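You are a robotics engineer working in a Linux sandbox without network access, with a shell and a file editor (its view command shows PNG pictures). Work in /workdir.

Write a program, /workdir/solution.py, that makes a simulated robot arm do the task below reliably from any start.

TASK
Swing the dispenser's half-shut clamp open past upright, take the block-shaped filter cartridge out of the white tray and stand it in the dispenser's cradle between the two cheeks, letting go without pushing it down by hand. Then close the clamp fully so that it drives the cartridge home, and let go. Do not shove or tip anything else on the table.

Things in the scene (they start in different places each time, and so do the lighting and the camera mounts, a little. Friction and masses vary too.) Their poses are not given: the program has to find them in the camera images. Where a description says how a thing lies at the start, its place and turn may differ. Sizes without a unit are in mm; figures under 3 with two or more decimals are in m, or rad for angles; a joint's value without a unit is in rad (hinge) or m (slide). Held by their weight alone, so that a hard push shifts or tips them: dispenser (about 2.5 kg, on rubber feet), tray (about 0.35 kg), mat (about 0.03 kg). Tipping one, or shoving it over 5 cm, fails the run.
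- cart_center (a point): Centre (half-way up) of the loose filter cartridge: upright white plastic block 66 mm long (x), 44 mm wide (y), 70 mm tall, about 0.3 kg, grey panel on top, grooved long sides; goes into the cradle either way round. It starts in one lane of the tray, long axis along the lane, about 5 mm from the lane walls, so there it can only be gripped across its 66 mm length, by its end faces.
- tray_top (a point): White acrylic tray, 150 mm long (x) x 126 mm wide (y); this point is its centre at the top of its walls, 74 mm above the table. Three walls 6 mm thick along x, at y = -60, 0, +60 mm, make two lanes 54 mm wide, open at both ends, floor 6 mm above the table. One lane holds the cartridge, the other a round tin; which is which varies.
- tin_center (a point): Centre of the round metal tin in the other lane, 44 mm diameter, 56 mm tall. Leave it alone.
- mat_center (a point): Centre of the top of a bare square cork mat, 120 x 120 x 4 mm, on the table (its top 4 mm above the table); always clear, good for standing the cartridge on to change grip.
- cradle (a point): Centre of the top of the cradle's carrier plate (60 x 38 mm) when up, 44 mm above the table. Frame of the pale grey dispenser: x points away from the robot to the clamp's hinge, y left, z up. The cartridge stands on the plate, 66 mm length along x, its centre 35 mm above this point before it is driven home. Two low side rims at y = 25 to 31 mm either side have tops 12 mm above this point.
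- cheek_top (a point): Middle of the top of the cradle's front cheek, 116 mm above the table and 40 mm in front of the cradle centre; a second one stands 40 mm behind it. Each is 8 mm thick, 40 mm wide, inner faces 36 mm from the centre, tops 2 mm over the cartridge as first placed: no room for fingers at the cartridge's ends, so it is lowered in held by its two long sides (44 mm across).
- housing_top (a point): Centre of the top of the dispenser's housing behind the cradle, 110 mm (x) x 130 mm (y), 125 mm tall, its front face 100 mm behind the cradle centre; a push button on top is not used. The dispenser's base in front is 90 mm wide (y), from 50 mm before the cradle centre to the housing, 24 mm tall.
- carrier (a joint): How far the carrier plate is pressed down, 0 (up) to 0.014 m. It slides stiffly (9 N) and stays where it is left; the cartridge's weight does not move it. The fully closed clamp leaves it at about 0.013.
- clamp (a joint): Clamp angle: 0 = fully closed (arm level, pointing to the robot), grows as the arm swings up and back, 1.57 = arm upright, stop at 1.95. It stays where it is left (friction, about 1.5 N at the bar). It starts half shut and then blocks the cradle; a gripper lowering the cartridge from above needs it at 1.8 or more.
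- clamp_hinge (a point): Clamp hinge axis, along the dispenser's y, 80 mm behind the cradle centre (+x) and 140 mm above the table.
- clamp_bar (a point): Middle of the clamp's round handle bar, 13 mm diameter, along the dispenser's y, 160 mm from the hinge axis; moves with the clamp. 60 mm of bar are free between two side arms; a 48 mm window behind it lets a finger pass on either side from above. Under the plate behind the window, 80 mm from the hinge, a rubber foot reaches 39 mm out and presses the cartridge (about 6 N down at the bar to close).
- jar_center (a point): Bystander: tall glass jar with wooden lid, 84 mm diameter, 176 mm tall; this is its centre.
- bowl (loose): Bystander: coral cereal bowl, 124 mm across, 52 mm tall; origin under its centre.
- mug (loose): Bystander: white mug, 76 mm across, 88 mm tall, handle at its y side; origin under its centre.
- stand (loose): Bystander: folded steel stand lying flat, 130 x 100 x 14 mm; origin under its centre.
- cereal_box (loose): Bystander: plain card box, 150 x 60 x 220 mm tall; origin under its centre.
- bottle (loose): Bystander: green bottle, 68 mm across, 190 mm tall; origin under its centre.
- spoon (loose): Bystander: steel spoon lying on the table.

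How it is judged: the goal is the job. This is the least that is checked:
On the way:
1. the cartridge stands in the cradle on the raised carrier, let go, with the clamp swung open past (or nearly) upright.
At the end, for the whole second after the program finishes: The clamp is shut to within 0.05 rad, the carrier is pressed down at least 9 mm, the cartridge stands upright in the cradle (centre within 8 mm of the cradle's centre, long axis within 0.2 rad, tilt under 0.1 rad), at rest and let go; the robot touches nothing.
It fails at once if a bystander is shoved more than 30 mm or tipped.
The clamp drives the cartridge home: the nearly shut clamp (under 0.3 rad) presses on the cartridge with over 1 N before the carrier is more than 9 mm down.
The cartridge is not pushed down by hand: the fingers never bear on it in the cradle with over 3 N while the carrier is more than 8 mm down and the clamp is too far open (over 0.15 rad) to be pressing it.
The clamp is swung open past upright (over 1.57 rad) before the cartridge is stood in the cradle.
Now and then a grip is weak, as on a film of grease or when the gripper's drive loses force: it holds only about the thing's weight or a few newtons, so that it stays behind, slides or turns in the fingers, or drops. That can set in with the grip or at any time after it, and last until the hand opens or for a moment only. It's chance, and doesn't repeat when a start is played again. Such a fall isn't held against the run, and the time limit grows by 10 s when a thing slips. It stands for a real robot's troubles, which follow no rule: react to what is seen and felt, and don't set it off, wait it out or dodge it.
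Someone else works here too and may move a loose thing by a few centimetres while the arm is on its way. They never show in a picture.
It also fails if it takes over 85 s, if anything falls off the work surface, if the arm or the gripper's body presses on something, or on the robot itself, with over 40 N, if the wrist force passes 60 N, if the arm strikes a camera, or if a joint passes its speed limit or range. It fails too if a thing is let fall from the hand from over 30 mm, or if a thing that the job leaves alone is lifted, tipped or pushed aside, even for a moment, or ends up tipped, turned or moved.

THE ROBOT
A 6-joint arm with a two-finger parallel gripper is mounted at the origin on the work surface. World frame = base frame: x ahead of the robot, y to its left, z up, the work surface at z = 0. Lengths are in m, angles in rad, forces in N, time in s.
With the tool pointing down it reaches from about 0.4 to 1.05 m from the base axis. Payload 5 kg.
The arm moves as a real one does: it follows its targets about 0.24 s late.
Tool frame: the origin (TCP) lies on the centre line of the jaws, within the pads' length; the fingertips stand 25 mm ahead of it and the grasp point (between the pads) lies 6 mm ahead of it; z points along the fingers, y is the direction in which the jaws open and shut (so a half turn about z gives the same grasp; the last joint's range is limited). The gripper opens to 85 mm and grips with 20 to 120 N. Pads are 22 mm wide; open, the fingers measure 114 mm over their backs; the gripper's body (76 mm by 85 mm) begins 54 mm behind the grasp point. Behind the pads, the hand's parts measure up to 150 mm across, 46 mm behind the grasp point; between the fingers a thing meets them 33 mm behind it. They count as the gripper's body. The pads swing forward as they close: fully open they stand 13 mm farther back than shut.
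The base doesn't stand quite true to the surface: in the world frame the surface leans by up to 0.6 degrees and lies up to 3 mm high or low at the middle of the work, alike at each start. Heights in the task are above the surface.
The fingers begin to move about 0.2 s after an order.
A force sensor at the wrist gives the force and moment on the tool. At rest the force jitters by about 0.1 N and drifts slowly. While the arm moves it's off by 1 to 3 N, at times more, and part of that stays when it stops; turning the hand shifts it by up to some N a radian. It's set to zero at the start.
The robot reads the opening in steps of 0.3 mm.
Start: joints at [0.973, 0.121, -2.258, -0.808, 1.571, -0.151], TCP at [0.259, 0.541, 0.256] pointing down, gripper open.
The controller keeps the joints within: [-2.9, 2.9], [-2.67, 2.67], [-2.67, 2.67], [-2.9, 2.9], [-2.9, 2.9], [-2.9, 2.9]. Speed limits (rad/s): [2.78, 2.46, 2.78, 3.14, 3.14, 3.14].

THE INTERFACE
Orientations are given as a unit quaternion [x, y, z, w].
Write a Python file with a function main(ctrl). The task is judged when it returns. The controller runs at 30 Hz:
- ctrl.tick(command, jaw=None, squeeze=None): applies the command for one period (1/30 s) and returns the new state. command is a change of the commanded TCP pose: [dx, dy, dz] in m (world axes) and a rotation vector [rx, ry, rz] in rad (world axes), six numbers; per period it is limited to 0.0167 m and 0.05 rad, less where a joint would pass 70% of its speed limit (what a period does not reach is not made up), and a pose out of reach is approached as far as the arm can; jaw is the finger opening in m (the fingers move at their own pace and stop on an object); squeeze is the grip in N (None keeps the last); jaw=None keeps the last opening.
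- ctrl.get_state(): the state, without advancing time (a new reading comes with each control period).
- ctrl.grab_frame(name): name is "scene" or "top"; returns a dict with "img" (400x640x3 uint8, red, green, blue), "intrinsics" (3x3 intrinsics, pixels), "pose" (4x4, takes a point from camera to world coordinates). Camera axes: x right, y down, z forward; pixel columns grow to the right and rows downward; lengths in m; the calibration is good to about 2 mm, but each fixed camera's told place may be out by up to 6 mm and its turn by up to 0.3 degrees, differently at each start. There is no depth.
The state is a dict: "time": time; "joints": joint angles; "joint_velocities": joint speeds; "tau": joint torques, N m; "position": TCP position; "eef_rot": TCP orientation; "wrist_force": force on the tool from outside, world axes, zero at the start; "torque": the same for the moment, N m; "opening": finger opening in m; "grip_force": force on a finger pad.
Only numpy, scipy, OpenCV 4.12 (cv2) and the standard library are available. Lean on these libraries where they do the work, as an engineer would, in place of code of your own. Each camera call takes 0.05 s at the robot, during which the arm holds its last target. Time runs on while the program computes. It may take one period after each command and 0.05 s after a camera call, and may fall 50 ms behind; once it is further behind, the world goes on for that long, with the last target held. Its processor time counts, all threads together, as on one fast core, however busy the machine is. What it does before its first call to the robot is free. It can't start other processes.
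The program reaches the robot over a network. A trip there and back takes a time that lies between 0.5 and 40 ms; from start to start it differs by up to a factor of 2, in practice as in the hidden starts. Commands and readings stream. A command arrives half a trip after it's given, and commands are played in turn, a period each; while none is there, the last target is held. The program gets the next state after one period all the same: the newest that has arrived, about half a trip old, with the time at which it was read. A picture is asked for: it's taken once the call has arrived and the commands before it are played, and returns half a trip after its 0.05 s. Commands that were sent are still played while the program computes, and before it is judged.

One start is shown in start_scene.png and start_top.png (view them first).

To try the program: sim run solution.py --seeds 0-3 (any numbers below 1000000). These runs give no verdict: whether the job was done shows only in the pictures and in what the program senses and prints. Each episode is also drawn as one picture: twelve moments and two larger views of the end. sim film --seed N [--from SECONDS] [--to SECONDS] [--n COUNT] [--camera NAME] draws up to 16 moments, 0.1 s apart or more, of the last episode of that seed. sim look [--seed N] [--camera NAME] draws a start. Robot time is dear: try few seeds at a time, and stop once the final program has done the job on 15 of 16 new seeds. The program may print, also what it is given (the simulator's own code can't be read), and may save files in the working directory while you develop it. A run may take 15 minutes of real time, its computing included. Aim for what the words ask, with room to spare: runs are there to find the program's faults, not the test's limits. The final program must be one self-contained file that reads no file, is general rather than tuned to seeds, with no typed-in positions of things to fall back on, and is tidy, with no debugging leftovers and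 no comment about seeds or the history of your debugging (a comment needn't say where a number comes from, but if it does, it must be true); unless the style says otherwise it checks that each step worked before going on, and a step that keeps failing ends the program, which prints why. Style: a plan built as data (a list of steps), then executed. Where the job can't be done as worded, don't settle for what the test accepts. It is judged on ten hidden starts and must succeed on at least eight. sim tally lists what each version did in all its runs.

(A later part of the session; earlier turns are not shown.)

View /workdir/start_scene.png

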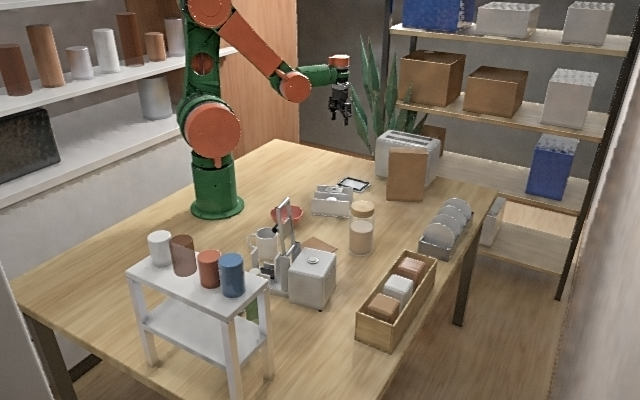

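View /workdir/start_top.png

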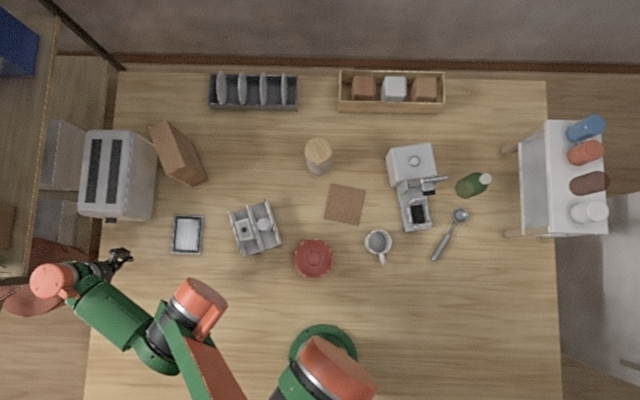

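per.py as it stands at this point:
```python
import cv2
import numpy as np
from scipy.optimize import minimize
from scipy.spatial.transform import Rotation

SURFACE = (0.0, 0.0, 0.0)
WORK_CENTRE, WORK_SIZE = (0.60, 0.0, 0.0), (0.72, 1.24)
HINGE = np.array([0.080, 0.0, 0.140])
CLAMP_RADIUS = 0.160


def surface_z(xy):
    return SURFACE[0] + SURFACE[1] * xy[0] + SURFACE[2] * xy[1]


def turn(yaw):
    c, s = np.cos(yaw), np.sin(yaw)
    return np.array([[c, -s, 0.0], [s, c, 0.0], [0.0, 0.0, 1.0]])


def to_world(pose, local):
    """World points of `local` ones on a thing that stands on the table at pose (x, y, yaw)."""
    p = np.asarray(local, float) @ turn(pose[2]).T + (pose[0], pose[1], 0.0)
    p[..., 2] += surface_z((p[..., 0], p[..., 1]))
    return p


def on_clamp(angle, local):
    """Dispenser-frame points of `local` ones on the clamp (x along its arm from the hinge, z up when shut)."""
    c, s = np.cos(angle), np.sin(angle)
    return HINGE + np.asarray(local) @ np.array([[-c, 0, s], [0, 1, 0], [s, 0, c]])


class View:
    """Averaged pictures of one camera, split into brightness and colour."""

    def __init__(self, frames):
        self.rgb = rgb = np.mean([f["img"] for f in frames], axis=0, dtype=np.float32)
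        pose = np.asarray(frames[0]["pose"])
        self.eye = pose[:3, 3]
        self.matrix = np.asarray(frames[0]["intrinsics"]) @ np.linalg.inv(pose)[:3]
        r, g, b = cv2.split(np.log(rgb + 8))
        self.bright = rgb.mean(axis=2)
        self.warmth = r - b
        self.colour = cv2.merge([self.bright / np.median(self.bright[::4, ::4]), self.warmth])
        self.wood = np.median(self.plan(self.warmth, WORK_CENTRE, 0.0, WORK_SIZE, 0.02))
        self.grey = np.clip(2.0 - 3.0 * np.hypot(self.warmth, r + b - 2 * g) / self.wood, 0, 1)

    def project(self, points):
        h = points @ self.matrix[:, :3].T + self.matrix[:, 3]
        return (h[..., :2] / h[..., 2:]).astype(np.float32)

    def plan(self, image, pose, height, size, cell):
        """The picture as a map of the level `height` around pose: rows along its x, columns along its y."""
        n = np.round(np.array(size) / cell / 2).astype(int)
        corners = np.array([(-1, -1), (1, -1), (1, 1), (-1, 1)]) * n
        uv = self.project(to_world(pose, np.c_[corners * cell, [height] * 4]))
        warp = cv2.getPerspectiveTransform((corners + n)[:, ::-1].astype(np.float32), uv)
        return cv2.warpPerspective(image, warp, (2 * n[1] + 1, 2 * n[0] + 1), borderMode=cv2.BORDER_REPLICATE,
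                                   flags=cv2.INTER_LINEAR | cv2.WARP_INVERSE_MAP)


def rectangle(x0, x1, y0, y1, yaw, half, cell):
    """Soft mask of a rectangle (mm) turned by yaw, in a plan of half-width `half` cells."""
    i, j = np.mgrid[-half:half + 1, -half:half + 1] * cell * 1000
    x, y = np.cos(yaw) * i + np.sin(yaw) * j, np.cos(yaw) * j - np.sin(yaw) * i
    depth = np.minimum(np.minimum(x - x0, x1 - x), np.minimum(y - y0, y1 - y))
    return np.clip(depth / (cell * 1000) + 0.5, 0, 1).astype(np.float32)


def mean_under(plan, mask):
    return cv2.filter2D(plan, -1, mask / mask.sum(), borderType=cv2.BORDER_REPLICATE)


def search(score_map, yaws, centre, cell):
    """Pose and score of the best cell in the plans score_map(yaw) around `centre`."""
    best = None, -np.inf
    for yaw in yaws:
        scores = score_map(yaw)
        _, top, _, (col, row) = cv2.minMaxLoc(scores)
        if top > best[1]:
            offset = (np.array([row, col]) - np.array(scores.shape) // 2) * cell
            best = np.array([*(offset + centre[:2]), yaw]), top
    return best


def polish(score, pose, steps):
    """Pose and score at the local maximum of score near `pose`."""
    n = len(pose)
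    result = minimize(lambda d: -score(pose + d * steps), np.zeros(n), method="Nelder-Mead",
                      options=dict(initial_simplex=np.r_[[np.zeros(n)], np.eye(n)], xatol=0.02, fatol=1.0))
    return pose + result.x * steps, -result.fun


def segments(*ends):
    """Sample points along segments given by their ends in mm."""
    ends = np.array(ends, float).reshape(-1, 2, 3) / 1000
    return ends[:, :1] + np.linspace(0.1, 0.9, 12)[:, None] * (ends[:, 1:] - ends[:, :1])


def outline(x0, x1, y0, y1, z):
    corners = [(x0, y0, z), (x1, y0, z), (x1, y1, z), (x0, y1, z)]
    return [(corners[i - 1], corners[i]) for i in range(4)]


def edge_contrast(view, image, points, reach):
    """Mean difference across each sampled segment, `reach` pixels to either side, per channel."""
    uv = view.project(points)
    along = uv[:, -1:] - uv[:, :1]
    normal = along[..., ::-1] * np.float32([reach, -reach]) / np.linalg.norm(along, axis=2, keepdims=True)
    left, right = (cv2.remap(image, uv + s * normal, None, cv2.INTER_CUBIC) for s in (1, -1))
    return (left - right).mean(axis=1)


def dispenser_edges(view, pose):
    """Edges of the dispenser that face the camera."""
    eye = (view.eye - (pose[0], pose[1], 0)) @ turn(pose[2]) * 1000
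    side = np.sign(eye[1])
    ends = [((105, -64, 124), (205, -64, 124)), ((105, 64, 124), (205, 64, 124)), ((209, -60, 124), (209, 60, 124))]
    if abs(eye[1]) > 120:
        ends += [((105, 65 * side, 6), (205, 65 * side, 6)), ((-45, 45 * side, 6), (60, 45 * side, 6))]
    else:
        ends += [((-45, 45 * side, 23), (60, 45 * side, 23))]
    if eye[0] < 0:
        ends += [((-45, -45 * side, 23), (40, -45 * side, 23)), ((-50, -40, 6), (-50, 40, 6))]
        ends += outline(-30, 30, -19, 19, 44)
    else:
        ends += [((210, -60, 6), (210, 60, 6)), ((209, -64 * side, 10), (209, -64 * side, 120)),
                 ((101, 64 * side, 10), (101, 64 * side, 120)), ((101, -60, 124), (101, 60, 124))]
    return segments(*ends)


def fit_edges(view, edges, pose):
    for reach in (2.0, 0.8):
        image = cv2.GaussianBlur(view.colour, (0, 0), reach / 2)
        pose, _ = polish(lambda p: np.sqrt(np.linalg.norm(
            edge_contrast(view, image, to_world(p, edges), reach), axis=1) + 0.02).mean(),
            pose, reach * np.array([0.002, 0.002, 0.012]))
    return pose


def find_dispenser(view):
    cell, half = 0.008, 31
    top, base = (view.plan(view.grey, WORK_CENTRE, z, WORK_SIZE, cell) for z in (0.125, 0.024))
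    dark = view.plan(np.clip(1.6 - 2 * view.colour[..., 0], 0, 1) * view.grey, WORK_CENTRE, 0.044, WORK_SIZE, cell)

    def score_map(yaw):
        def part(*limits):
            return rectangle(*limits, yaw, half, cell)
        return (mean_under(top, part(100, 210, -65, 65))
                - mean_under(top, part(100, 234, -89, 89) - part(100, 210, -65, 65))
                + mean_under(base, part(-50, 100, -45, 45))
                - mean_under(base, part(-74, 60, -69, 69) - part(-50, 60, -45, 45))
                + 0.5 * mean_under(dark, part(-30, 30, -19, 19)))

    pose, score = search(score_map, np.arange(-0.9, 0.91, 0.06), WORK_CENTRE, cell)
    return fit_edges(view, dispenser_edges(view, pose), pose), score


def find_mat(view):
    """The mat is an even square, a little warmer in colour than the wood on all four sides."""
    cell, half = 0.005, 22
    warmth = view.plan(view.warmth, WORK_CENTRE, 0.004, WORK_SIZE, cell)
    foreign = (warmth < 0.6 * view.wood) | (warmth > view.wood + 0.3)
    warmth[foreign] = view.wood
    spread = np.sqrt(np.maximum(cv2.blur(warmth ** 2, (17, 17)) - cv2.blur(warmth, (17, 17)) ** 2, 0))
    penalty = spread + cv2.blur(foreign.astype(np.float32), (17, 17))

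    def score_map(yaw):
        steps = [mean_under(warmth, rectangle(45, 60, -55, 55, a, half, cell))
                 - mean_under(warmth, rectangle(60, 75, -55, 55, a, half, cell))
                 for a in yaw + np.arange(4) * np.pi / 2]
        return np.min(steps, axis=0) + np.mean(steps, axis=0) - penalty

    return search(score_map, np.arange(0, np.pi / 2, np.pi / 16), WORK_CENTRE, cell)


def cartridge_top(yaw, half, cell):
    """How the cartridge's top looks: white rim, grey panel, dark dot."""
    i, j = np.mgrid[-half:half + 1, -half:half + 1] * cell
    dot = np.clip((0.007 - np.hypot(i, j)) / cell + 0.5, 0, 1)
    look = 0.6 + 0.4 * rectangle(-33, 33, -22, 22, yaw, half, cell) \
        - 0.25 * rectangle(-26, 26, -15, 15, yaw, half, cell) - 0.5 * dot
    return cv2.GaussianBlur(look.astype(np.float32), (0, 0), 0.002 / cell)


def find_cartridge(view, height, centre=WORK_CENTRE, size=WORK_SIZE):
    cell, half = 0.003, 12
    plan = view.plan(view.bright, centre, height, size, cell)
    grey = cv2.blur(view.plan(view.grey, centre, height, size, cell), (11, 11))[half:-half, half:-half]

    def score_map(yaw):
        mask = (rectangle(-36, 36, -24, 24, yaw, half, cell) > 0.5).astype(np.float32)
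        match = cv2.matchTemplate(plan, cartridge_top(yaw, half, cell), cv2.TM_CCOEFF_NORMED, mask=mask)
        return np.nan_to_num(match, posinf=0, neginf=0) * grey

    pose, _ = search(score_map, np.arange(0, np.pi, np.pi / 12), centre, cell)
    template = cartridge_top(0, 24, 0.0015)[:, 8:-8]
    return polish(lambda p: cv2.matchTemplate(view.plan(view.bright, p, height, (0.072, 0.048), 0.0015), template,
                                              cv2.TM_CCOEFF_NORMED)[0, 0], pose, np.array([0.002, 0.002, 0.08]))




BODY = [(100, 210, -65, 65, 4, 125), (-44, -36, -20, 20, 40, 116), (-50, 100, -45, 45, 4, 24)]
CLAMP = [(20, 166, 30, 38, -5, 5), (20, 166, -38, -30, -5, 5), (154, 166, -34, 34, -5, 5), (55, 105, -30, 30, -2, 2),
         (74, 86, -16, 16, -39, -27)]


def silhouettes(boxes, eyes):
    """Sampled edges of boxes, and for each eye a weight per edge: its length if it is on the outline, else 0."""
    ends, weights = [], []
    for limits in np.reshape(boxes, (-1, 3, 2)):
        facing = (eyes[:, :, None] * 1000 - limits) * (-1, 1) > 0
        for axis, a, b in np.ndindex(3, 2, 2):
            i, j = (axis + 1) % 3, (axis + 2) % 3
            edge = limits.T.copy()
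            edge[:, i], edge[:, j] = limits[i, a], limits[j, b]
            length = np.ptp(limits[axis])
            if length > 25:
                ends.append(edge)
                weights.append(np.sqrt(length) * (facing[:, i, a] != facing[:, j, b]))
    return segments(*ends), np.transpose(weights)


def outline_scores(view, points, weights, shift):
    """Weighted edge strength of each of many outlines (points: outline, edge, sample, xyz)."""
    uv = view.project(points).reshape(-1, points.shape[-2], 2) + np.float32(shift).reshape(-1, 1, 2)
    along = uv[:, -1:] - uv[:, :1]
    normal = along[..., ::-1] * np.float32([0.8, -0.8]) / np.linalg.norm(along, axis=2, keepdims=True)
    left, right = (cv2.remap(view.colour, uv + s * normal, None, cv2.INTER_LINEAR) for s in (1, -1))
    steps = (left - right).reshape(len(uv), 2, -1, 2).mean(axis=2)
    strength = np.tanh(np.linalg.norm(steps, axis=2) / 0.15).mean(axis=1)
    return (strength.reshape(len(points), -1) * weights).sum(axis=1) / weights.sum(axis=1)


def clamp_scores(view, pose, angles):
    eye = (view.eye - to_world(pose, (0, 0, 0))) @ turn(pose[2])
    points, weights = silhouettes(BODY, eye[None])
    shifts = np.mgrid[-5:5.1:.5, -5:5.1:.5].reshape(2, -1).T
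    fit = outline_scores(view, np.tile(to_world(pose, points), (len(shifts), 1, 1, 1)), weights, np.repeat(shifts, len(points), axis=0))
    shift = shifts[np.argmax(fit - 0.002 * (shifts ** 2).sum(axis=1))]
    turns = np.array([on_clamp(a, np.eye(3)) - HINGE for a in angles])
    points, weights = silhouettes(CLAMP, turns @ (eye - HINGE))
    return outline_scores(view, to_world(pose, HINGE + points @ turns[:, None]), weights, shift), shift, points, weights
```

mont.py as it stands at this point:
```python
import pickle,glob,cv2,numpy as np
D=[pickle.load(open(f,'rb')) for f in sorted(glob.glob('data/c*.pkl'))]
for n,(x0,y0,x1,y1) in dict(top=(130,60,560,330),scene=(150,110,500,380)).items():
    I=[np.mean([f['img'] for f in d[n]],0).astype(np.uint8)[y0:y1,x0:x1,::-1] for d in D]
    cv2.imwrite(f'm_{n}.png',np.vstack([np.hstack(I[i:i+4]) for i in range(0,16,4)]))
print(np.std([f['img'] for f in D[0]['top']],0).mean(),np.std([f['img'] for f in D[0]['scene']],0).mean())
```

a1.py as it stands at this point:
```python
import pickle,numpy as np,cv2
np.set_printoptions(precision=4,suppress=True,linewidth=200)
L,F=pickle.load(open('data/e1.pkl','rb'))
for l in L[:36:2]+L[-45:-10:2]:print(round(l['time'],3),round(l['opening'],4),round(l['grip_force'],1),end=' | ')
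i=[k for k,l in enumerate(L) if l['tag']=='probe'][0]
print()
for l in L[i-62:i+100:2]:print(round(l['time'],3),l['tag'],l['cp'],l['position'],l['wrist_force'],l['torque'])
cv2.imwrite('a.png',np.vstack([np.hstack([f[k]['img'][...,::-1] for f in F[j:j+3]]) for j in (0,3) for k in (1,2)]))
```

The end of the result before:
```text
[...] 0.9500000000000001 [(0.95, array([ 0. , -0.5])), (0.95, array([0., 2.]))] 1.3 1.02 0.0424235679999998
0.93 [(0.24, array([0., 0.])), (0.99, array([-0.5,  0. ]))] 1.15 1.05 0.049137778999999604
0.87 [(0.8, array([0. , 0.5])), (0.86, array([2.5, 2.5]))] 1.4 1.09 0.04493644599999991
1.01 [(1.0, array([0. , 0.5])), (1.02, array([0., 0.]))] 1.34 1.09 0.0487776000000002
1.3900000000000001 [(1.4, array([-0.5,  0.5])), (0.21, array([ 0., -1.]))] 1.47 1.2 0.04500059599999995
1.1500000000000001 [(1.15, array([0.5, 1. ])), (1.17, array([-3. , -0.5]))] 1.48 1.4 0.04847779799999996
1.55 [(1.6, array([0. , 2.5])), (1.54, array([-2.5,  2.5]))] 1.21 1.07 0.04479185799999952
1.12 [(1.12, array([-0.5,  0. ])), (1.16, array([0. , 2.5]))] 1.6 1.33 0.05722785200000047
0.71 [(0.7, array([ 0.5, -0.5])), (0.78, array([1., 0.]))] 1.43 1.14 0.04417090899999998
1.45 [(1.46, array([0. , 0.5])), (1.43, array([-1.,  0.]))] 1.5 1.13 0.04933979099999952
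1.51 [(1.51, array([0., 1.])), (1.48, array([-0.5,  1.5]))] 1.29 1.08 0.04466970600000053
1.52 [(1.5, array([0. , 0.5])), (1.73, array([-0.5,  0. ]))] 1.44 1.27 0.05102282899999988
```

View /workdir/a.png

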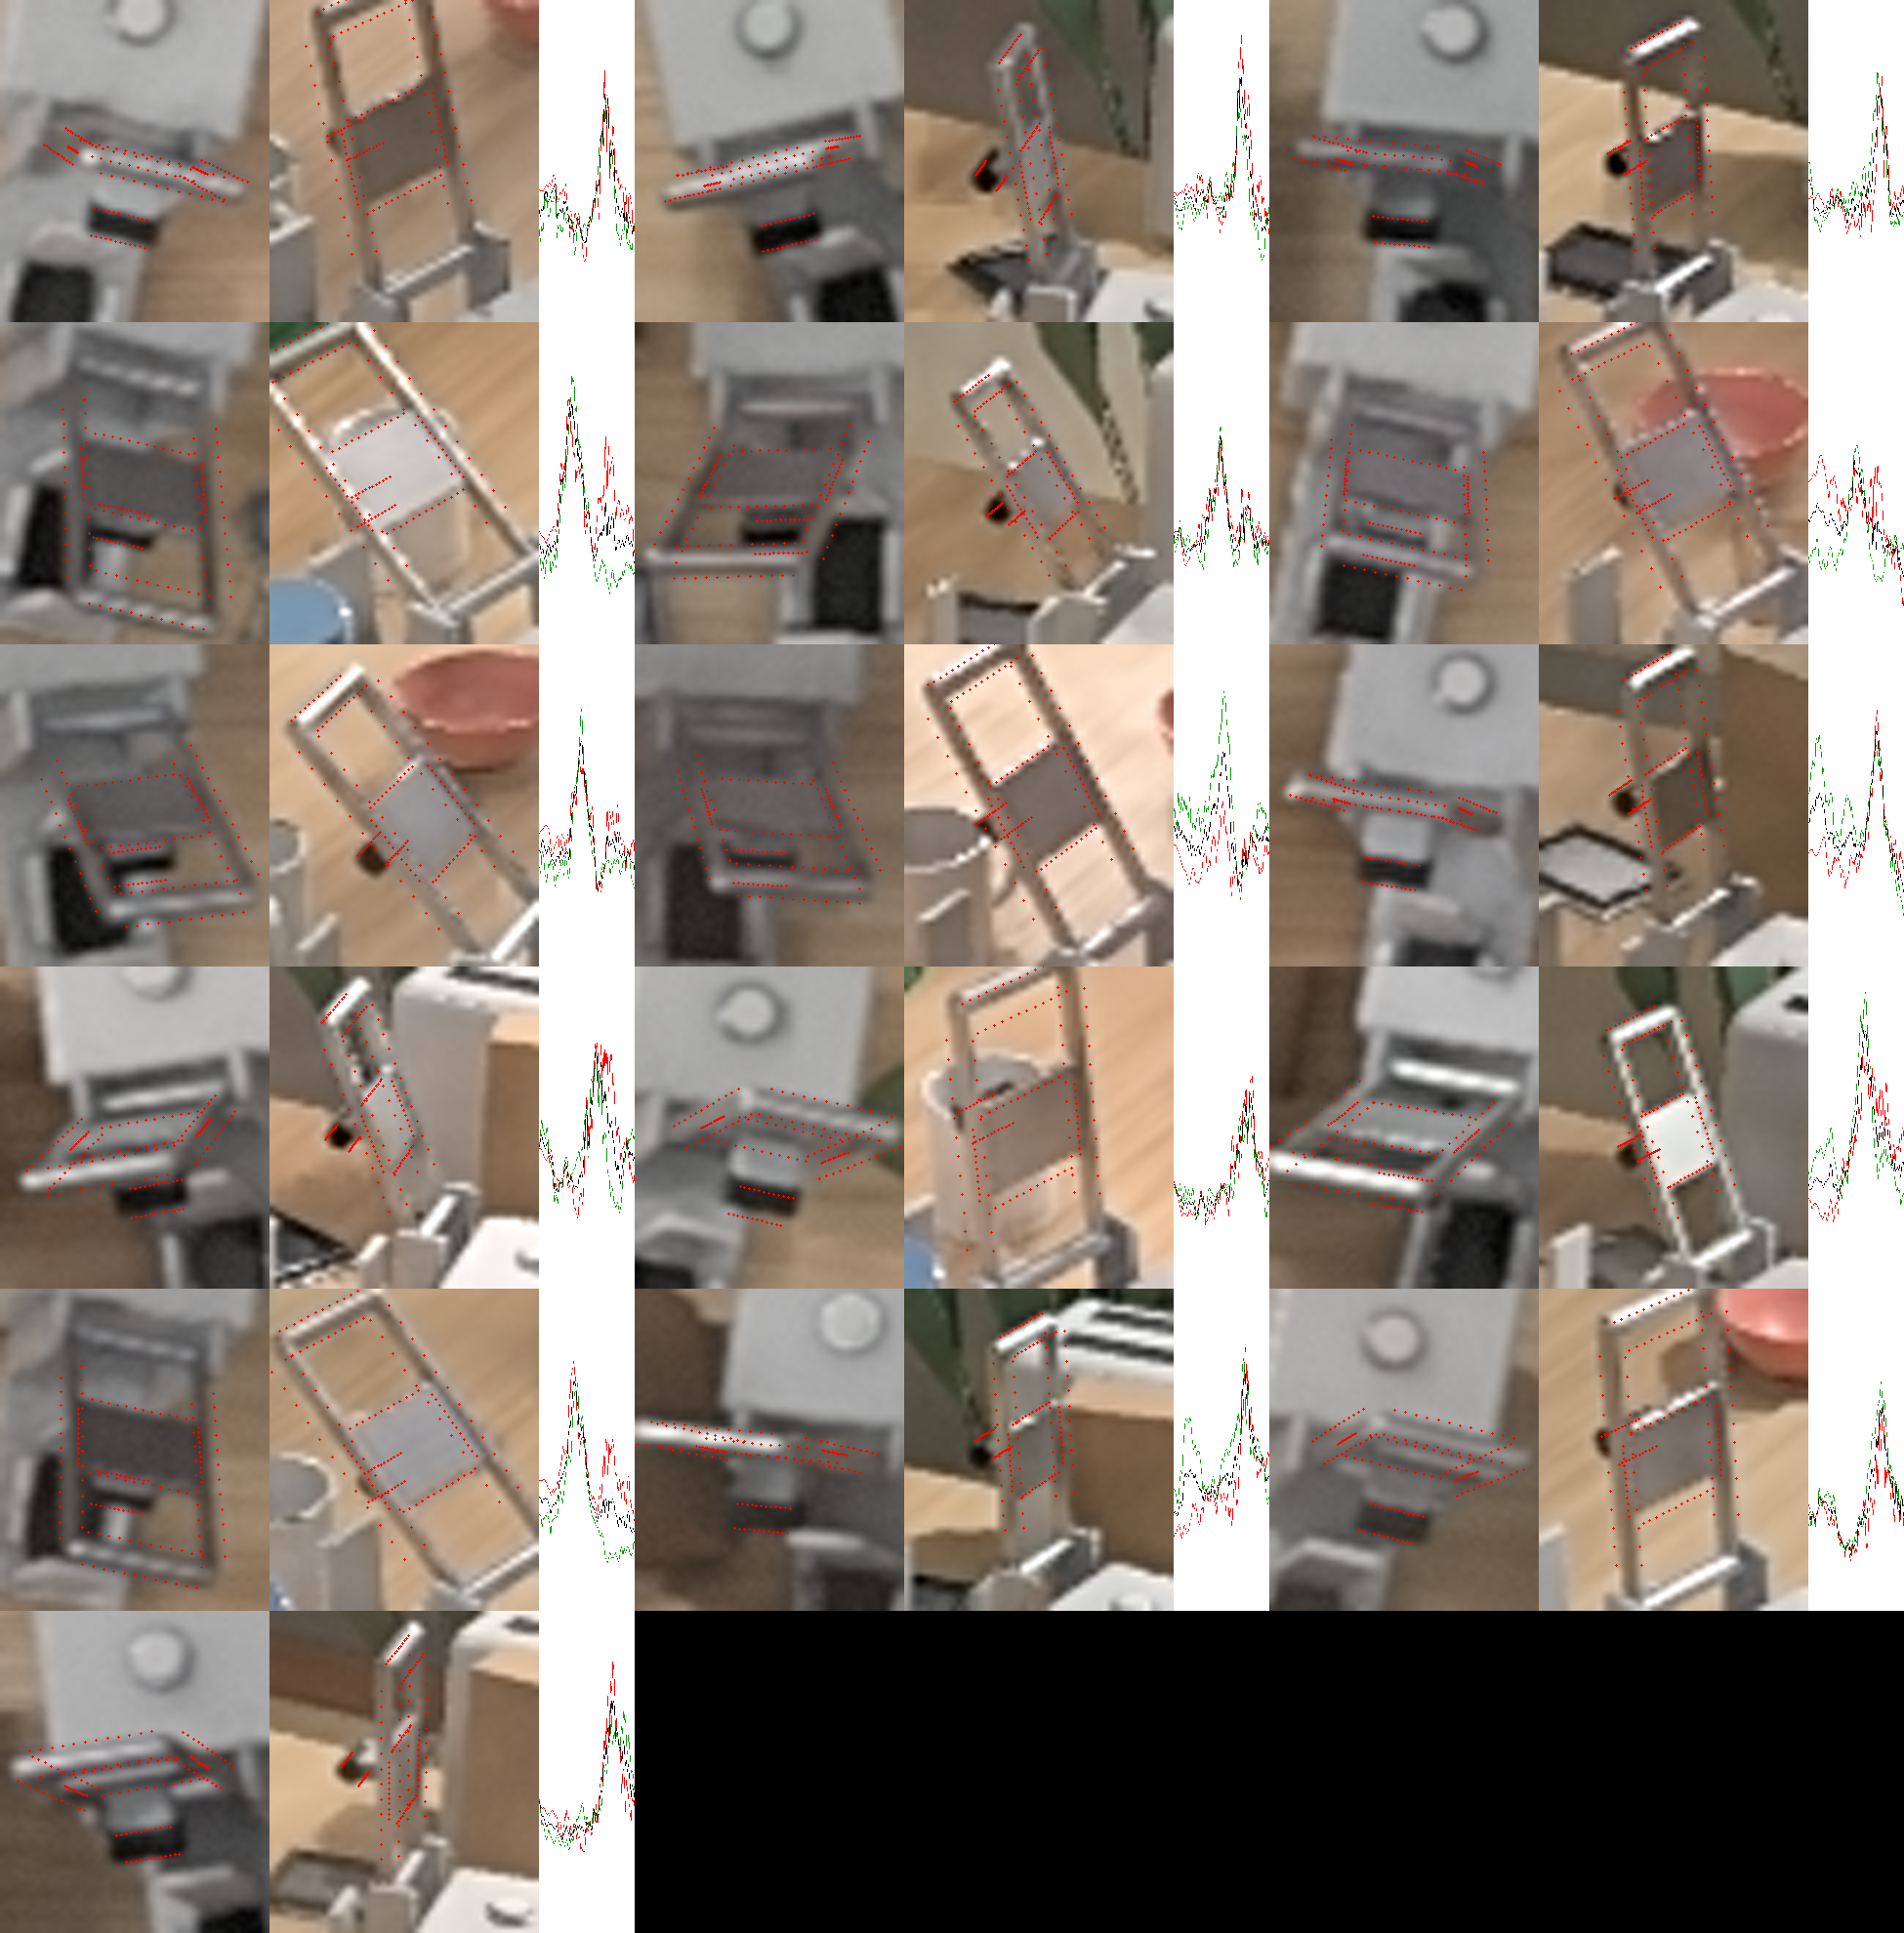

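```bash
cd /workdir; python3 - <<'E'
s=open('per.py').read()
s=s.replace("""    foreign = (warmth < 0.6 * view.wood) | (warmth > view.wood + 0.3)
""","""    tint = view.plan(view.tint, WORK_CENTRE, 0.004, WORK_SIZE, cell)
    foreign = (warmth < 0.6 * view.wood) | (np.abs(tint - np.median(tint)) > 0.18)
""").replace("""        self.colour =""","""        self.tint = r + b - 2 * g
        self.colour =""").replace("np.hypot(self.warmth, r + b - 2 * g)","np.hypot(self.warmth, self.tint)")
s=s.replace("spread + cv2.blur(foreign.astype(np.float32), (17, 17))","2 * spread + cv2.blur(foreign.astype(np.float32), (17, 17))")
open('per.py','w').write(s)
E
cat > t3.py <<'E'
import pickle,glob,time,per
from per import *
np.set_printoptions(precision=3,suppress=True,linewidth=200)
D=[pickle.load(open(f,'rb')) for f in sorted(glob.glob('data/c*.pkl'))]
A=np.arange(0,1.96,.01);S=[]
for d in D:
    v=View(d['top']);p,s=find_dispenser(v);w=View(d['scene']);m,sm=find_mat(v)
    c=[np.median(v.plan(i,m,0,(.08,.08),.005))-np.median(v.plan(i,WORK_CENTRE,0,WORK_SIZE,.02)) for i in (v.warmth,v.tint)]
    print(m,sm,np.array(c))
    R=[clamp_scores(x,p,A) for x in (v,w)];k=(R[0][0]+R[1][0]).argmax()
    S.append((v,w,p,A[k],R[1][1]))
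def sc(g,show=False):
    y0,y1,t,bx,bt,p0,p1,pt,fw,fy,f0,f1=g
    C=[(20,160,y0,y1,-t,t),(20,160,-y1,-y0,-t,t),(160-bx,160+bx,-34,34,-bt,bt),(p0,p1,-30,30,pt-1,pt+1),(80-fw,80+fw,-fy,fy,f0,f1)]
    tot=0
    for v,w,p,a,sh in S:
        B=a+np.arange(-.1,.101,.01);turns=np.array([on_clamp(a,np.eye(3))-HINGE for a in B]);s=[]
        for x,h in ((v,(0,0)),(w,sh)):
            eye=(x.eye-to_world(p,(0,0,0)))@turn(p[2]);P,W=silhouettes(C,turns@(eye-HINGE))
            s.append(outline_scores(x,to_world(p,HINGE+P@turns[:,None]),W,h))
        tot+=(s[0]+s[1]).max()
        if show:print(np.array([a,B[s[0].argmax()],B[s[1].argmax()],B[(s[0]+s[1]).argmax()]]))
    return tot/16
g=np.array([30,38,5,6,5,55,105,0,6,16,-39,-27.]);best=sc(g);print(best)
for it in range(5):
    for i in range(len(g)):
        for d in (-2,-1,1,2):
            h=g.copy();h[i]+=d;s=sc(h)
            if s>best:best,g=s,h
print(best,g);sc(g,1)
E
python3 t3.py
```

```text
[0.88 0.04 0.  ] 0.030188458040356636 [0.025 0.001]
[0.505 0.075 0.589] 0.09876199066638947 [0.088 0.044]
[ 0.51  -0.025  0.196] 0.11840435862541199 [0.088 0.026]
[ 0.52  -0.005  0.196] 0.07631158828735352 [0.059 0.04 ]
[0.545 0.02  0.   ] 0.09149069339036942 [0.063 0.061]
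[0.47  0.08  0.589] 0.08856543153524399 [0.053 0.02 ]
[ 0.54  -0.045  0.   ] 0.0702831968665123 [ 0.054 -0.025]
[0.565 0.07  0.196] 0.09817112237215042 [ 0.077 -0.014]
[0.85 0.04 0.  ] 0.02246454544365406 [0.022 0.   ]
[0.59  0.015 0.196] 0.06379887461662292 [ 0.054 -0.012]
[ 0.57  -0.105  0.393] 0.04795478284358978 [0.039 0.005]
[0.54  0.02  0.196] 0.07272127270698547 [0.076 0.056]
[ 0.575 -0.115  0.   ] 0.034765422344207764 [ 0.035 -0.01 ]
[0.57  0.11  0.196] 0.07677815109491348 [0.059 0.02 ]
[0.46  0.125 0.   ] 0.08492489159107208 [0.087 0.045]
[0.6   0.11  1.374] 0.08210388571023941 [0.076 0.023]
1.4249842482800574
1.5175255451802512 [ 34.  37.   4.   3.   2.  59. 107.   4.   6.  16. -39. -29.]
[1.34 1.34 1.34 1.34]
[1.37 1.33 1.31 1.31]
[1.46 1.45 1.45 1.45]
[0.67 0.58 0.62 0.59]
[0.95 0.92 0.97 0.97]
[0.93 0.95 0.94 0.95]
[0.87 0.86 0.85 0.86]
[1.01 1.   1.   1.  ]
[1.39 1.37 1.43 1.37]
[1.15 1.19 1.15 1.11]
[1.55 1.5  1.51 1.51]
[1.12 1.1  1.11 1.11]
[0.71 0.76 0.75 0.76]
[1.45 1.47 1.42 1.42]
[1.51 1.48 1.42 1.48]
[1.52 1.49 1.51 1.5 ]
```

```bash
cd /workdir; cat > t4.py <<'E'
import pickle,glob
from per import *
D=[pickle.load(open(f,'rb')) for f in sorted(glob.glob('data/c*.pkl'))]
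I=[]
for k in (0,8,12,10):
    v=View(D[k]['top']);r=[]
    for im,g in ((np.log(v.bright+8),600),(v.warmth,1500),(v.tint,2000)):
        p=v.plan(im,(.6,0,0),0,(.5,.6),.0015)[::-1,::-1];r.append(np.clip((p-np.median(p))*g+128,0,255))
    p=v.plan(np.log(v.bright+8),(.6,0,0),0,(.5,.6),.0015)[::-1,::-1]
    p=cv2.GaussianBlur(p,(0,0),sigmaX=8,sigmaY=2);g=np.abs(np.gradient(p,axis=0));r.append(np.clip(g*30000,0,255))
    I.append(np.hstack(r))
cv2.imwrite('a.png',np.vstack(I).astype(np.uint8))
E
python3 t4.py
```

View /workdir/a.png

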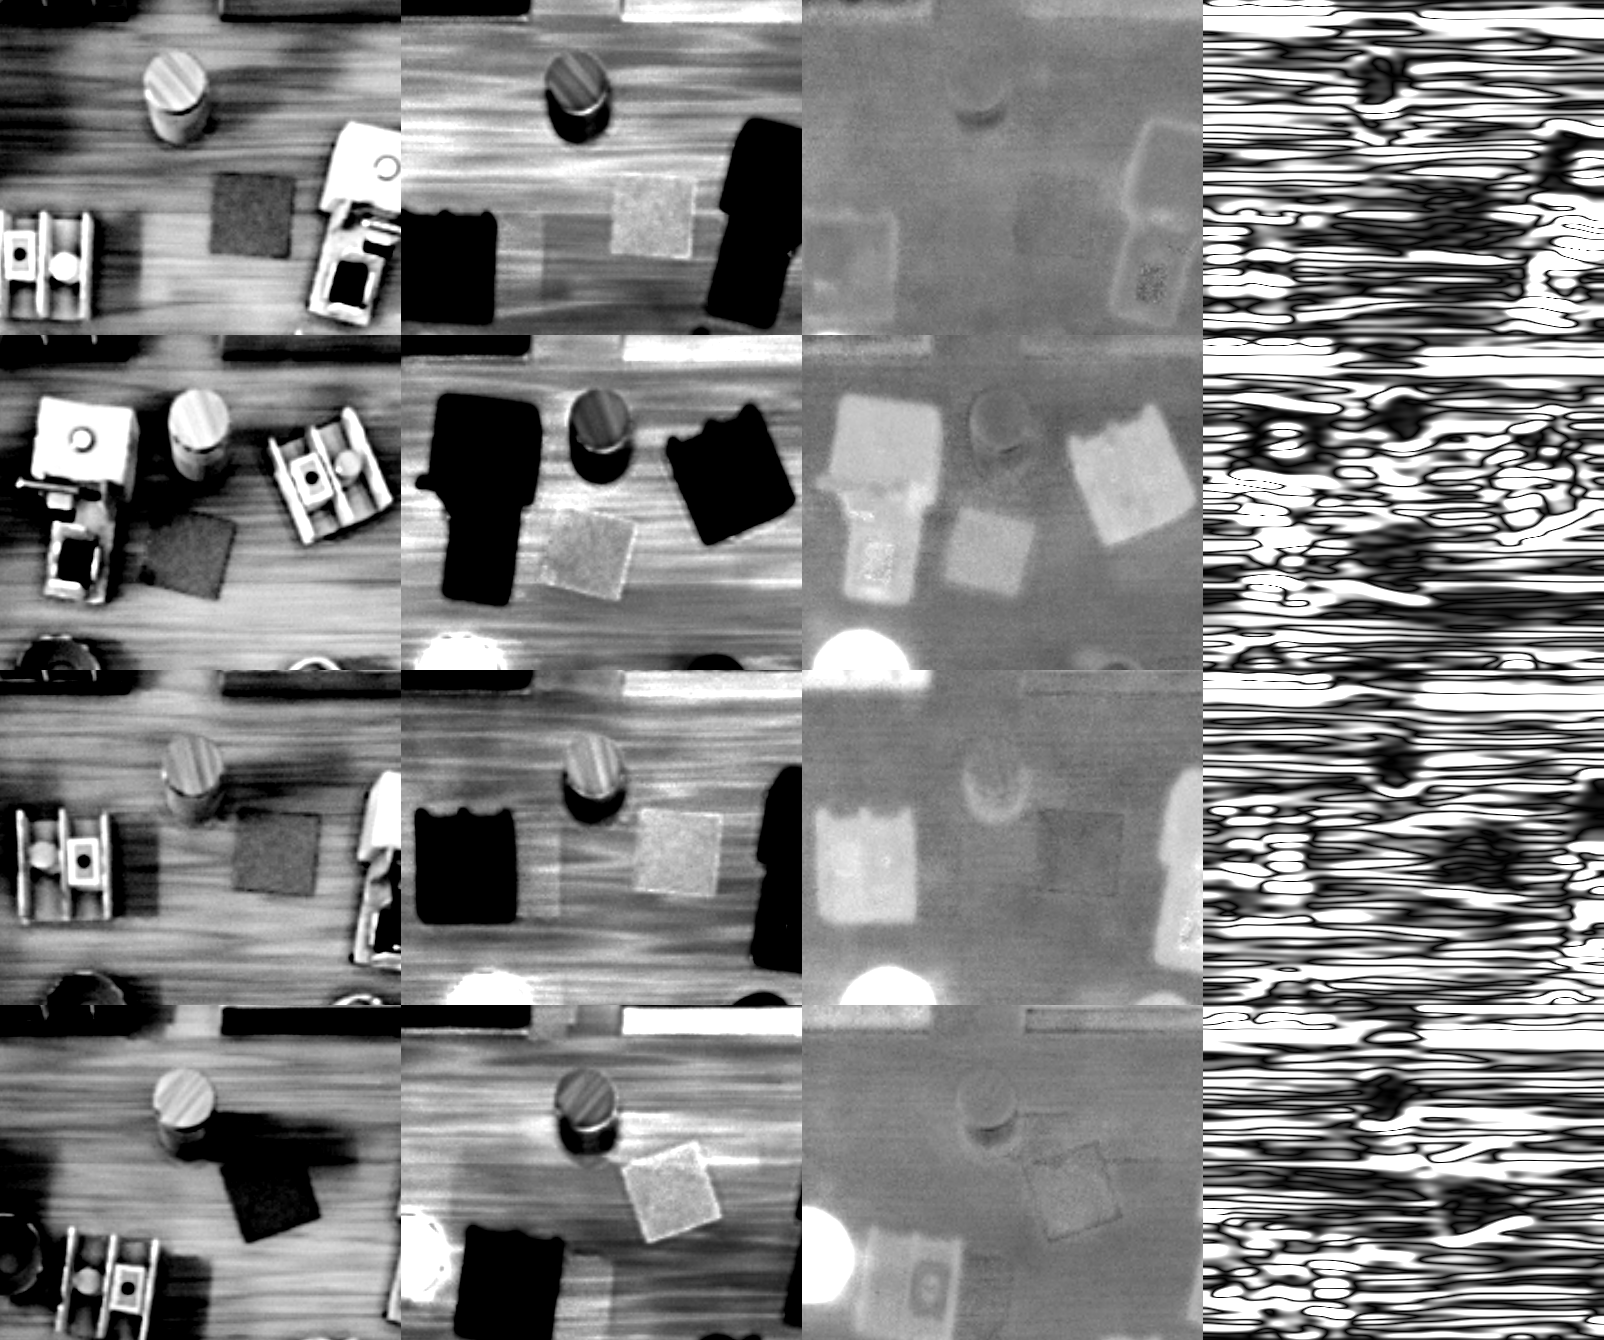

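```bash
cd /workdir; python3 - <<'E'
s=open('per.py').read()
a=s.index('def find_mat');b=s.index('def cartridge_top')
s=s[:a]+'''def find_mat(view, centre=WORK_CENTRE, size=WORK_SIZE):
    """The mat is an even square of nearly the wood's colour, with four sharp edges."""
    cell, half = 0.004, 14
    plan = view.plan(cv2.merge([np.log(view.bright + 8) / 3, view.warmth, view.tint]), centre, 0.004, size, cell)
    warmer = plan[..., 1] - view.wood
    foreign = (warmer < -0.1) | (warmer > 0.3) | (np.abs(plan[..., 2] - np.median(plan[..., 2])) > 0.18)
    texture = np.abs(plan - cv2.blur(plan, (5, 5))).sum(axis=2)
    penalty = cv2.blur(3 * foreign.astype(np.float32) + 40 * texture, (19, 19))

    def score_map(yaw):
        sides = []
        for a in (yaw, yaw + np.pi / 2):
            step = rectangle(0, 5, -50, 50, a, half, cell) - rectangle(-5, 0, -50, 50, a, half, cell)
            edge = cv2.transform(cv2.filter2D(plan, -1, step / 31) ** 2, np.ones((1, 3)))
            edge = np.tanh(np.sqrt(edge) / 0.04)
            for reach in (-0.06 / cell, 0.06 / cell):
                shift = np.array([[1, 0, reach * np.sin(a)], [0, 1, reach * np.cos(a)]])
                sides.append(cv2.warpAffine(edge, shift, edge.shape[::-1]))
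        return np.min(sides, axis=0) + np.mean(sides, axis=0) - penalty

    return search(score_map, np.arange(0, np.pi / 2, np.pi / 24), centre, cell)


'''+s[b:]
open('per.py','w').write(s)
E
cat > t4.py <<'E'
import pickle,glob,time,per
from per import *
cv2.setNumThreads(1)
np.set_printoptions(precision=3,suppress=True,linewidth=200)
D=[pickle.load(open(f,'rb')) for f in sorted(glob.glob('data/c*.pkl'))]
old=per.search
def s2(f,yaws,c,cell):
    M=np.max([f(y) for y in yaws],0);r,k=np.unravel_index(M.argmax(),M.shape);M[max(r-15,0):r+15,max(k-15,0):k+15]=-9;r,k=np.unravel_index(M.argmax(),M.shape);print('second',M.max().round(2),r,k,end=' ')
    t=time.process_time();o=old(f,yaws,c,cell);print(round(time.process_time()-t,2),end=' ');return o
per.search=s2
for d in D: print(*find_mat(View(d['top'][:2])))
E
python3 t4.py
cat > t5.py <<'E'
import pickle
from per import *
from scipy.optimize import least_squares
np.set_printoptions(precision=4,suppress=True,linewidth=200)
L,F=pickle.load(open('data/e1.pkl','rb'))
I=[]
for s,t,sc in F:
    v=View([t]);R=Rotation.from_quat(s['eef_rot']).as_matrix();c=s['position']-.31*R[:,2]
    u=v.project(c);I.append(np.hstack([cv2.resize(cv2.getRectSubPix(np.clip(im*g+o,0,255).astype(np.uint8),(80,80),tuple(map(float,u))),None,fx=4,fy=4,interpolation=cv2.INTER_CUBIC) for im,g,o in((v.tint,500,60),(v.warmth+v.tint,200,0),(v.bright,1,0))]))
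cv2.imwrite('a.png',np.hstack([np.vstack(I[:3]),np.vstack(I[3:])]))
E
python3 t5.py
```

View /workdir/a.png

```text
second 0.62 66 243 0.23 [ 0.528 -0.08   1.44 ] 0.669487714767456
second 0.75 67 289 0.23 [0.504 0.072 0.654] 1.179032802581787
second 0.59 33 230 0.23 [ 0.512 -0.024  0.131] 0.8488751649856567
second 0.36 164 41 0.22 [0.524 0.    0.262] 0.9260032176971436
second 0.56 66 283 0.22 [0.548 0.016 0.131] 1.3637738227844238
second 0.47 97 175 0.22 [0.468 0.08  0.654] 1.1223185062408447
second 0.51 58 287 0.22 [ 0.54  -0.044  0.   ] 0.8534495830535889
second 0.41 54 249 0.22 [0.564 0.072 0.262] 1.1238689422607422
second 0.41 28 241 0.23 [0.524 0.02  1.309] 0.426787793636322
second 0.6 64 258 0.23 [0.592 0.02  0.131] 0.6907950639724731
second 0.99 82 129 0.24 [ 0.428 -0.448  0.   ] 1.015831708908081
second 0.83 72 287 0.24 [0.54  0.028 0.131] 0.9006826877593994
second 0.53 42 287 0.24 [ 0.516 -0.42   0.524] 0.8643785119056702
second 0.52 36 250 0.22 [0.572 0.108 0.131] 0.9635869860649109
second 0.53 54 59 0.23 [0.46  0.124 0.131] 1.0930962562561035
second 0.51 65 255 0.21 [0.6   0.112 1.309] 0.7896757125854492
```

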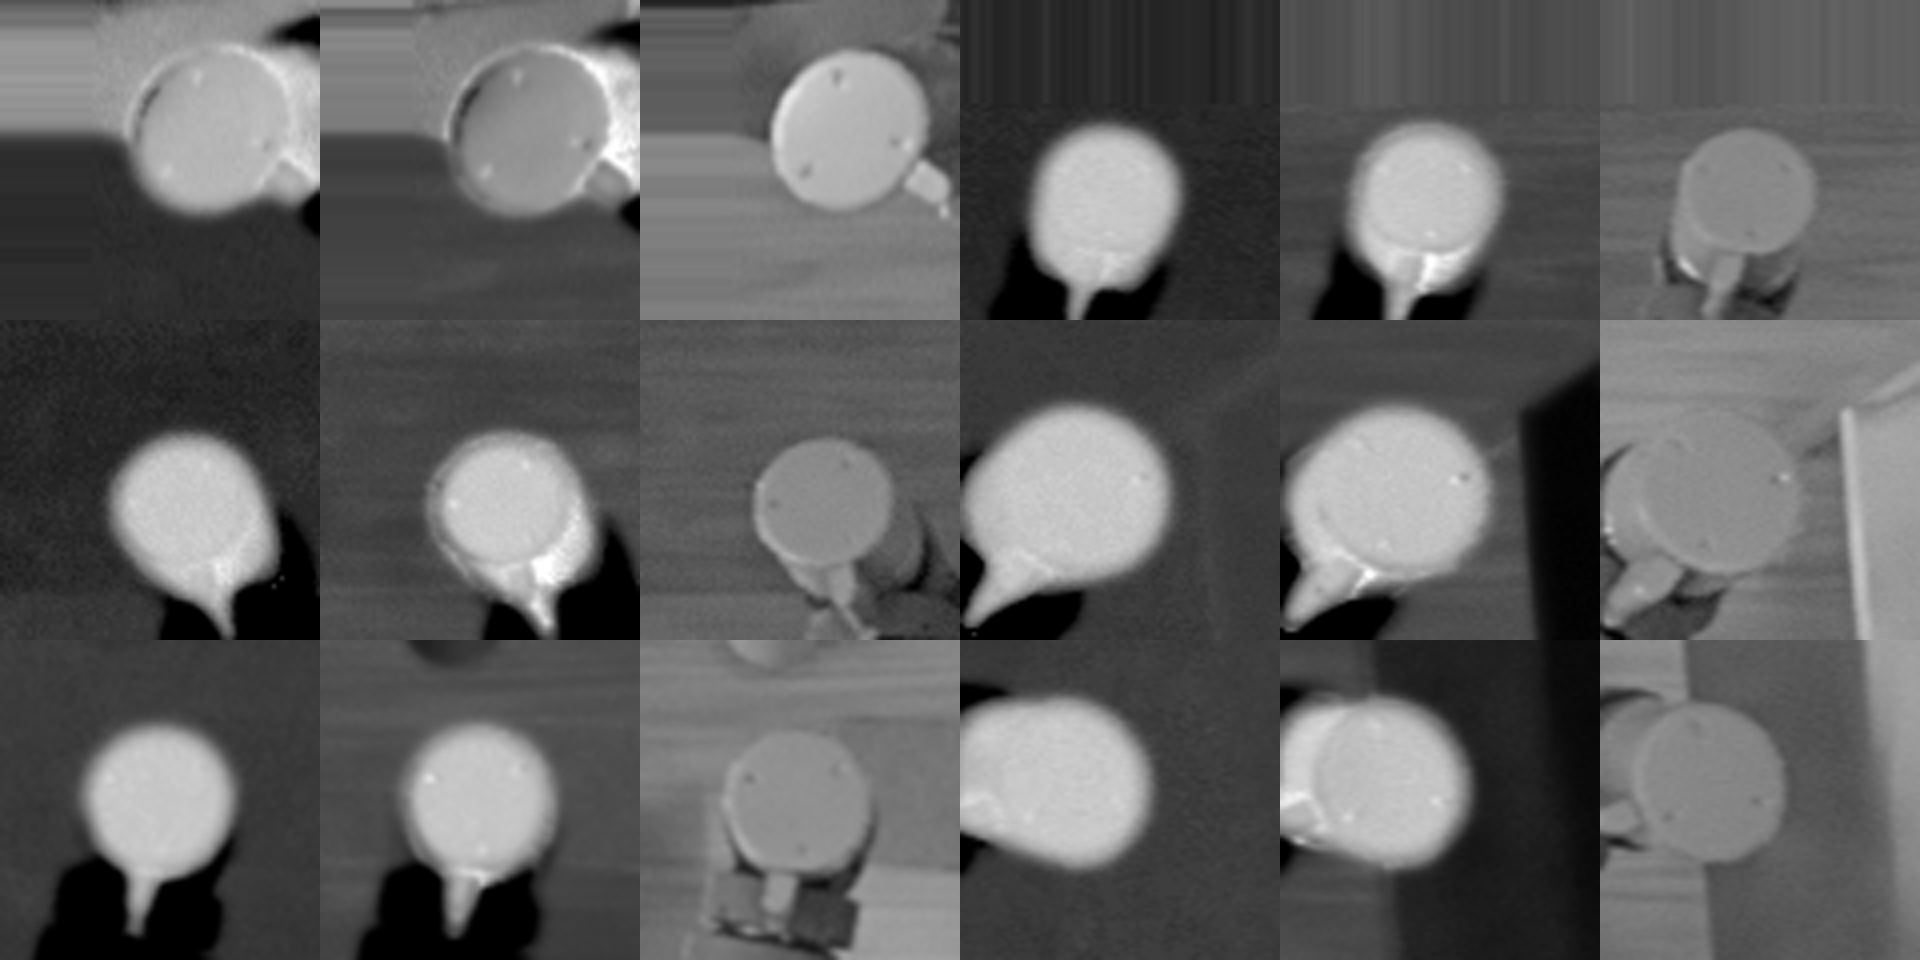

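```bash
cd /workdir; python3 - <<'E'
s=open('per.py').read()
a=s.index('def find_mat');b=s.index('def cartridge_top')
s=s[:a]+'''def find_mat(view, centre=WORK_CENTRE, size=WORK_SIZE):
    """The mat is an even square with four sharp edges, a little warmer in colour than the wood around it."""
    cell, half = 0.004, 14
    plan = view.plan(cv2.merge([np.log(view.bright + 8) / 3, view.warmth, view.tint]), centre, 0.004, size, cell)
    warmer = plan[..., 1] - view.wood
    foreign = (warmer < -0.13) | (warmer > 0.3) | (np.abs(plan[..., 2] - np.median(plan[..., 2])) > 0.18)
    wooden = 1 - cv2.dilate(foreign.astype(np.float32), np.ones((5, 5)))
    texture = np.abs(plan - cv2.blur(plan, (5, 5))).sum(axis=2)
    warmer = cv2.blur(warmer, (19, 19)) - cv2.blur(warmer * wooden, (49, 49)) / (cv2.blur(wooden, (49, 49)) + 1e-3)
    inside = 10 * np.minimum(warmer, 0.03) - cv2.blur(3 * foreign.astype(np.float32) + 40 * texture, (19, 19))
    slopes = [np.gradient(plan, axis=axis) * wooden[..., None] for axis in (0, 1)]

    def score_map(yaw):
        sides = []
        for a in (yaw, yaw + np.pi / 2):
            slope = cv2.addWeighted(slopes[0], np.cos(a), slopes[1], np.sin(a), 0)
            edge = cv2.transform(mean_under(slope, rectangle(-2, 2, -50, 50, a, half, cell)) ** 2, np.ones((1, 3)))
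            edge = np.tanh(np.sqrt(edge) / 0.02)
            for reach in (-0.06 / cell, 0.06 / cell):
                shift = np.array([[1, 0, reach * np.sin(a)], [0, 1, reach * np.cos(a)]])
                sides.append(cv2.warpAffine(edge, shift, edge.shape[::-1]))
        return np.min(sides, axis=0) + np.mean(sides, axis=0) + inside

    return search(score_map, np.arange(0, np.pi / 2, np.pi / 24), centre, cell)


'''+s[b:]
open('per.py','w').write(s)
E
python3 t4.py
cat > t5.py <<'E'
import pickle
from per import *
from scipy.optimize import least_squares
np.set_printoptions(precision=4,suppress=True,linewidth=200)
L,F=pickle.load(open('data/e1.pkl','rb'))
for s,t,sc in F:
    v=View([t]);R=Rotation.from_quat(s['eef_rot']).as_matrix();c=s['position']-.305*R[:,2]
    red=v.rgb[...,0]-v.rgb[...,1]
    away=(c-v.eye)@R;a0=np.arctan2(away[1],away[0]);A=a0+np.linspace(-1.5,1.5,31)
    d=np.c_[np.cos(A),np.sin(A),0*A]@R.T;rr=np.arange(.015,.05,.0002)
    pr=cv2.remap(cv2.GaussianBlur(red,(0,0),.7),v.project(c+d[:,None]*rr[:,None]),None,cv2.INTER_CUBIC)
    g=pr[:,:-14]-pr[:,14:];r=rr[7+g.argmax(1)]
    o=least_squares(lambda x:np.linalg.norm(np.c_[np.cos(A-a0),np.sin(A-a0)]*r[:,None]-x[:2],axis=1)-x[2],[0,0,.03],loss='soft_l1',f_scale=.0003)
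    print(o.x*1000,o.fun.std()*1000,np.hypot(*away[:2])/away[2])
E
python3 t5.py
```

```text
second 0.81 162 164 0.25 [ 0.524 -0.076  0.   ] 1.1275049448013306
second 0.79 48 245 0.22 [0.504 0.072 0.654] 1.7589325904846191
second 0.85 117 284 0.22 [ 0.512 -0.024  0.131] 1.4925823211669922
second 0.54 164 40 0.23 [0.524 0.    0.262] 1.4889719486236572
second 0.69 162 164 0.23 [0.548 0.016 0.   ] 1.8428908586502075
second 0.61 158 40 0.21 [0.468 0.08  0.654] 1.6466137170791626
second 0.5 89 279 0.23 [ 0.54  -0.044  0.   ] 1.5400043725967407
second 0.72 93 270 0.24 [0.564 0.072 0.262] 1.6500359773635864
second 0.52 156 165 0.23 [0.52  0.02  1.309] 0.6015020608901978
second 0.88 155 164 0.24 [0.596 0.02  0.131] 1.294650912284851
second 0.85 154 43 0.22 [ 0.568 -0.104  0.393] 1.4030604362487793
second 0.98 103 271 0.24 [0.54  0.028 0.131] 1.5421046018600464
second 0.52 160 43 0.24 [ 0.576 -0.116  0.   ] 0.8704352974891663
second 0.76 50 26 0.23 [0.572 0.108 0.131] 1.5684335231781006
second 0.62 125 278 0.22 [0.46  0.124 0.   ] 1.709018588066101
second 0.63 86 280 0.23 [0.6   0.112 1.309] 1.4594659805297852
[16.1079  3.0778 21.232 ] 6.394085488428021 0.7425765982970695
[-12.7691   3.0972  32.0343] 0.5204609667585456 0.6799060753533253
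[ 0.5835 -0.7483 32.4407] 0.5147257614183616 0.1530160576438832
[10.2795 -3.1552 25.993 ] 6.045395250929594 0.6793501966749514
[-11.9011  -3.8715  31.5864] 0.39507122922493243 0.5196607491671822
[-10.6438  -2.2176  26.4122] 1.0027741578404314 0.633819710434757
```

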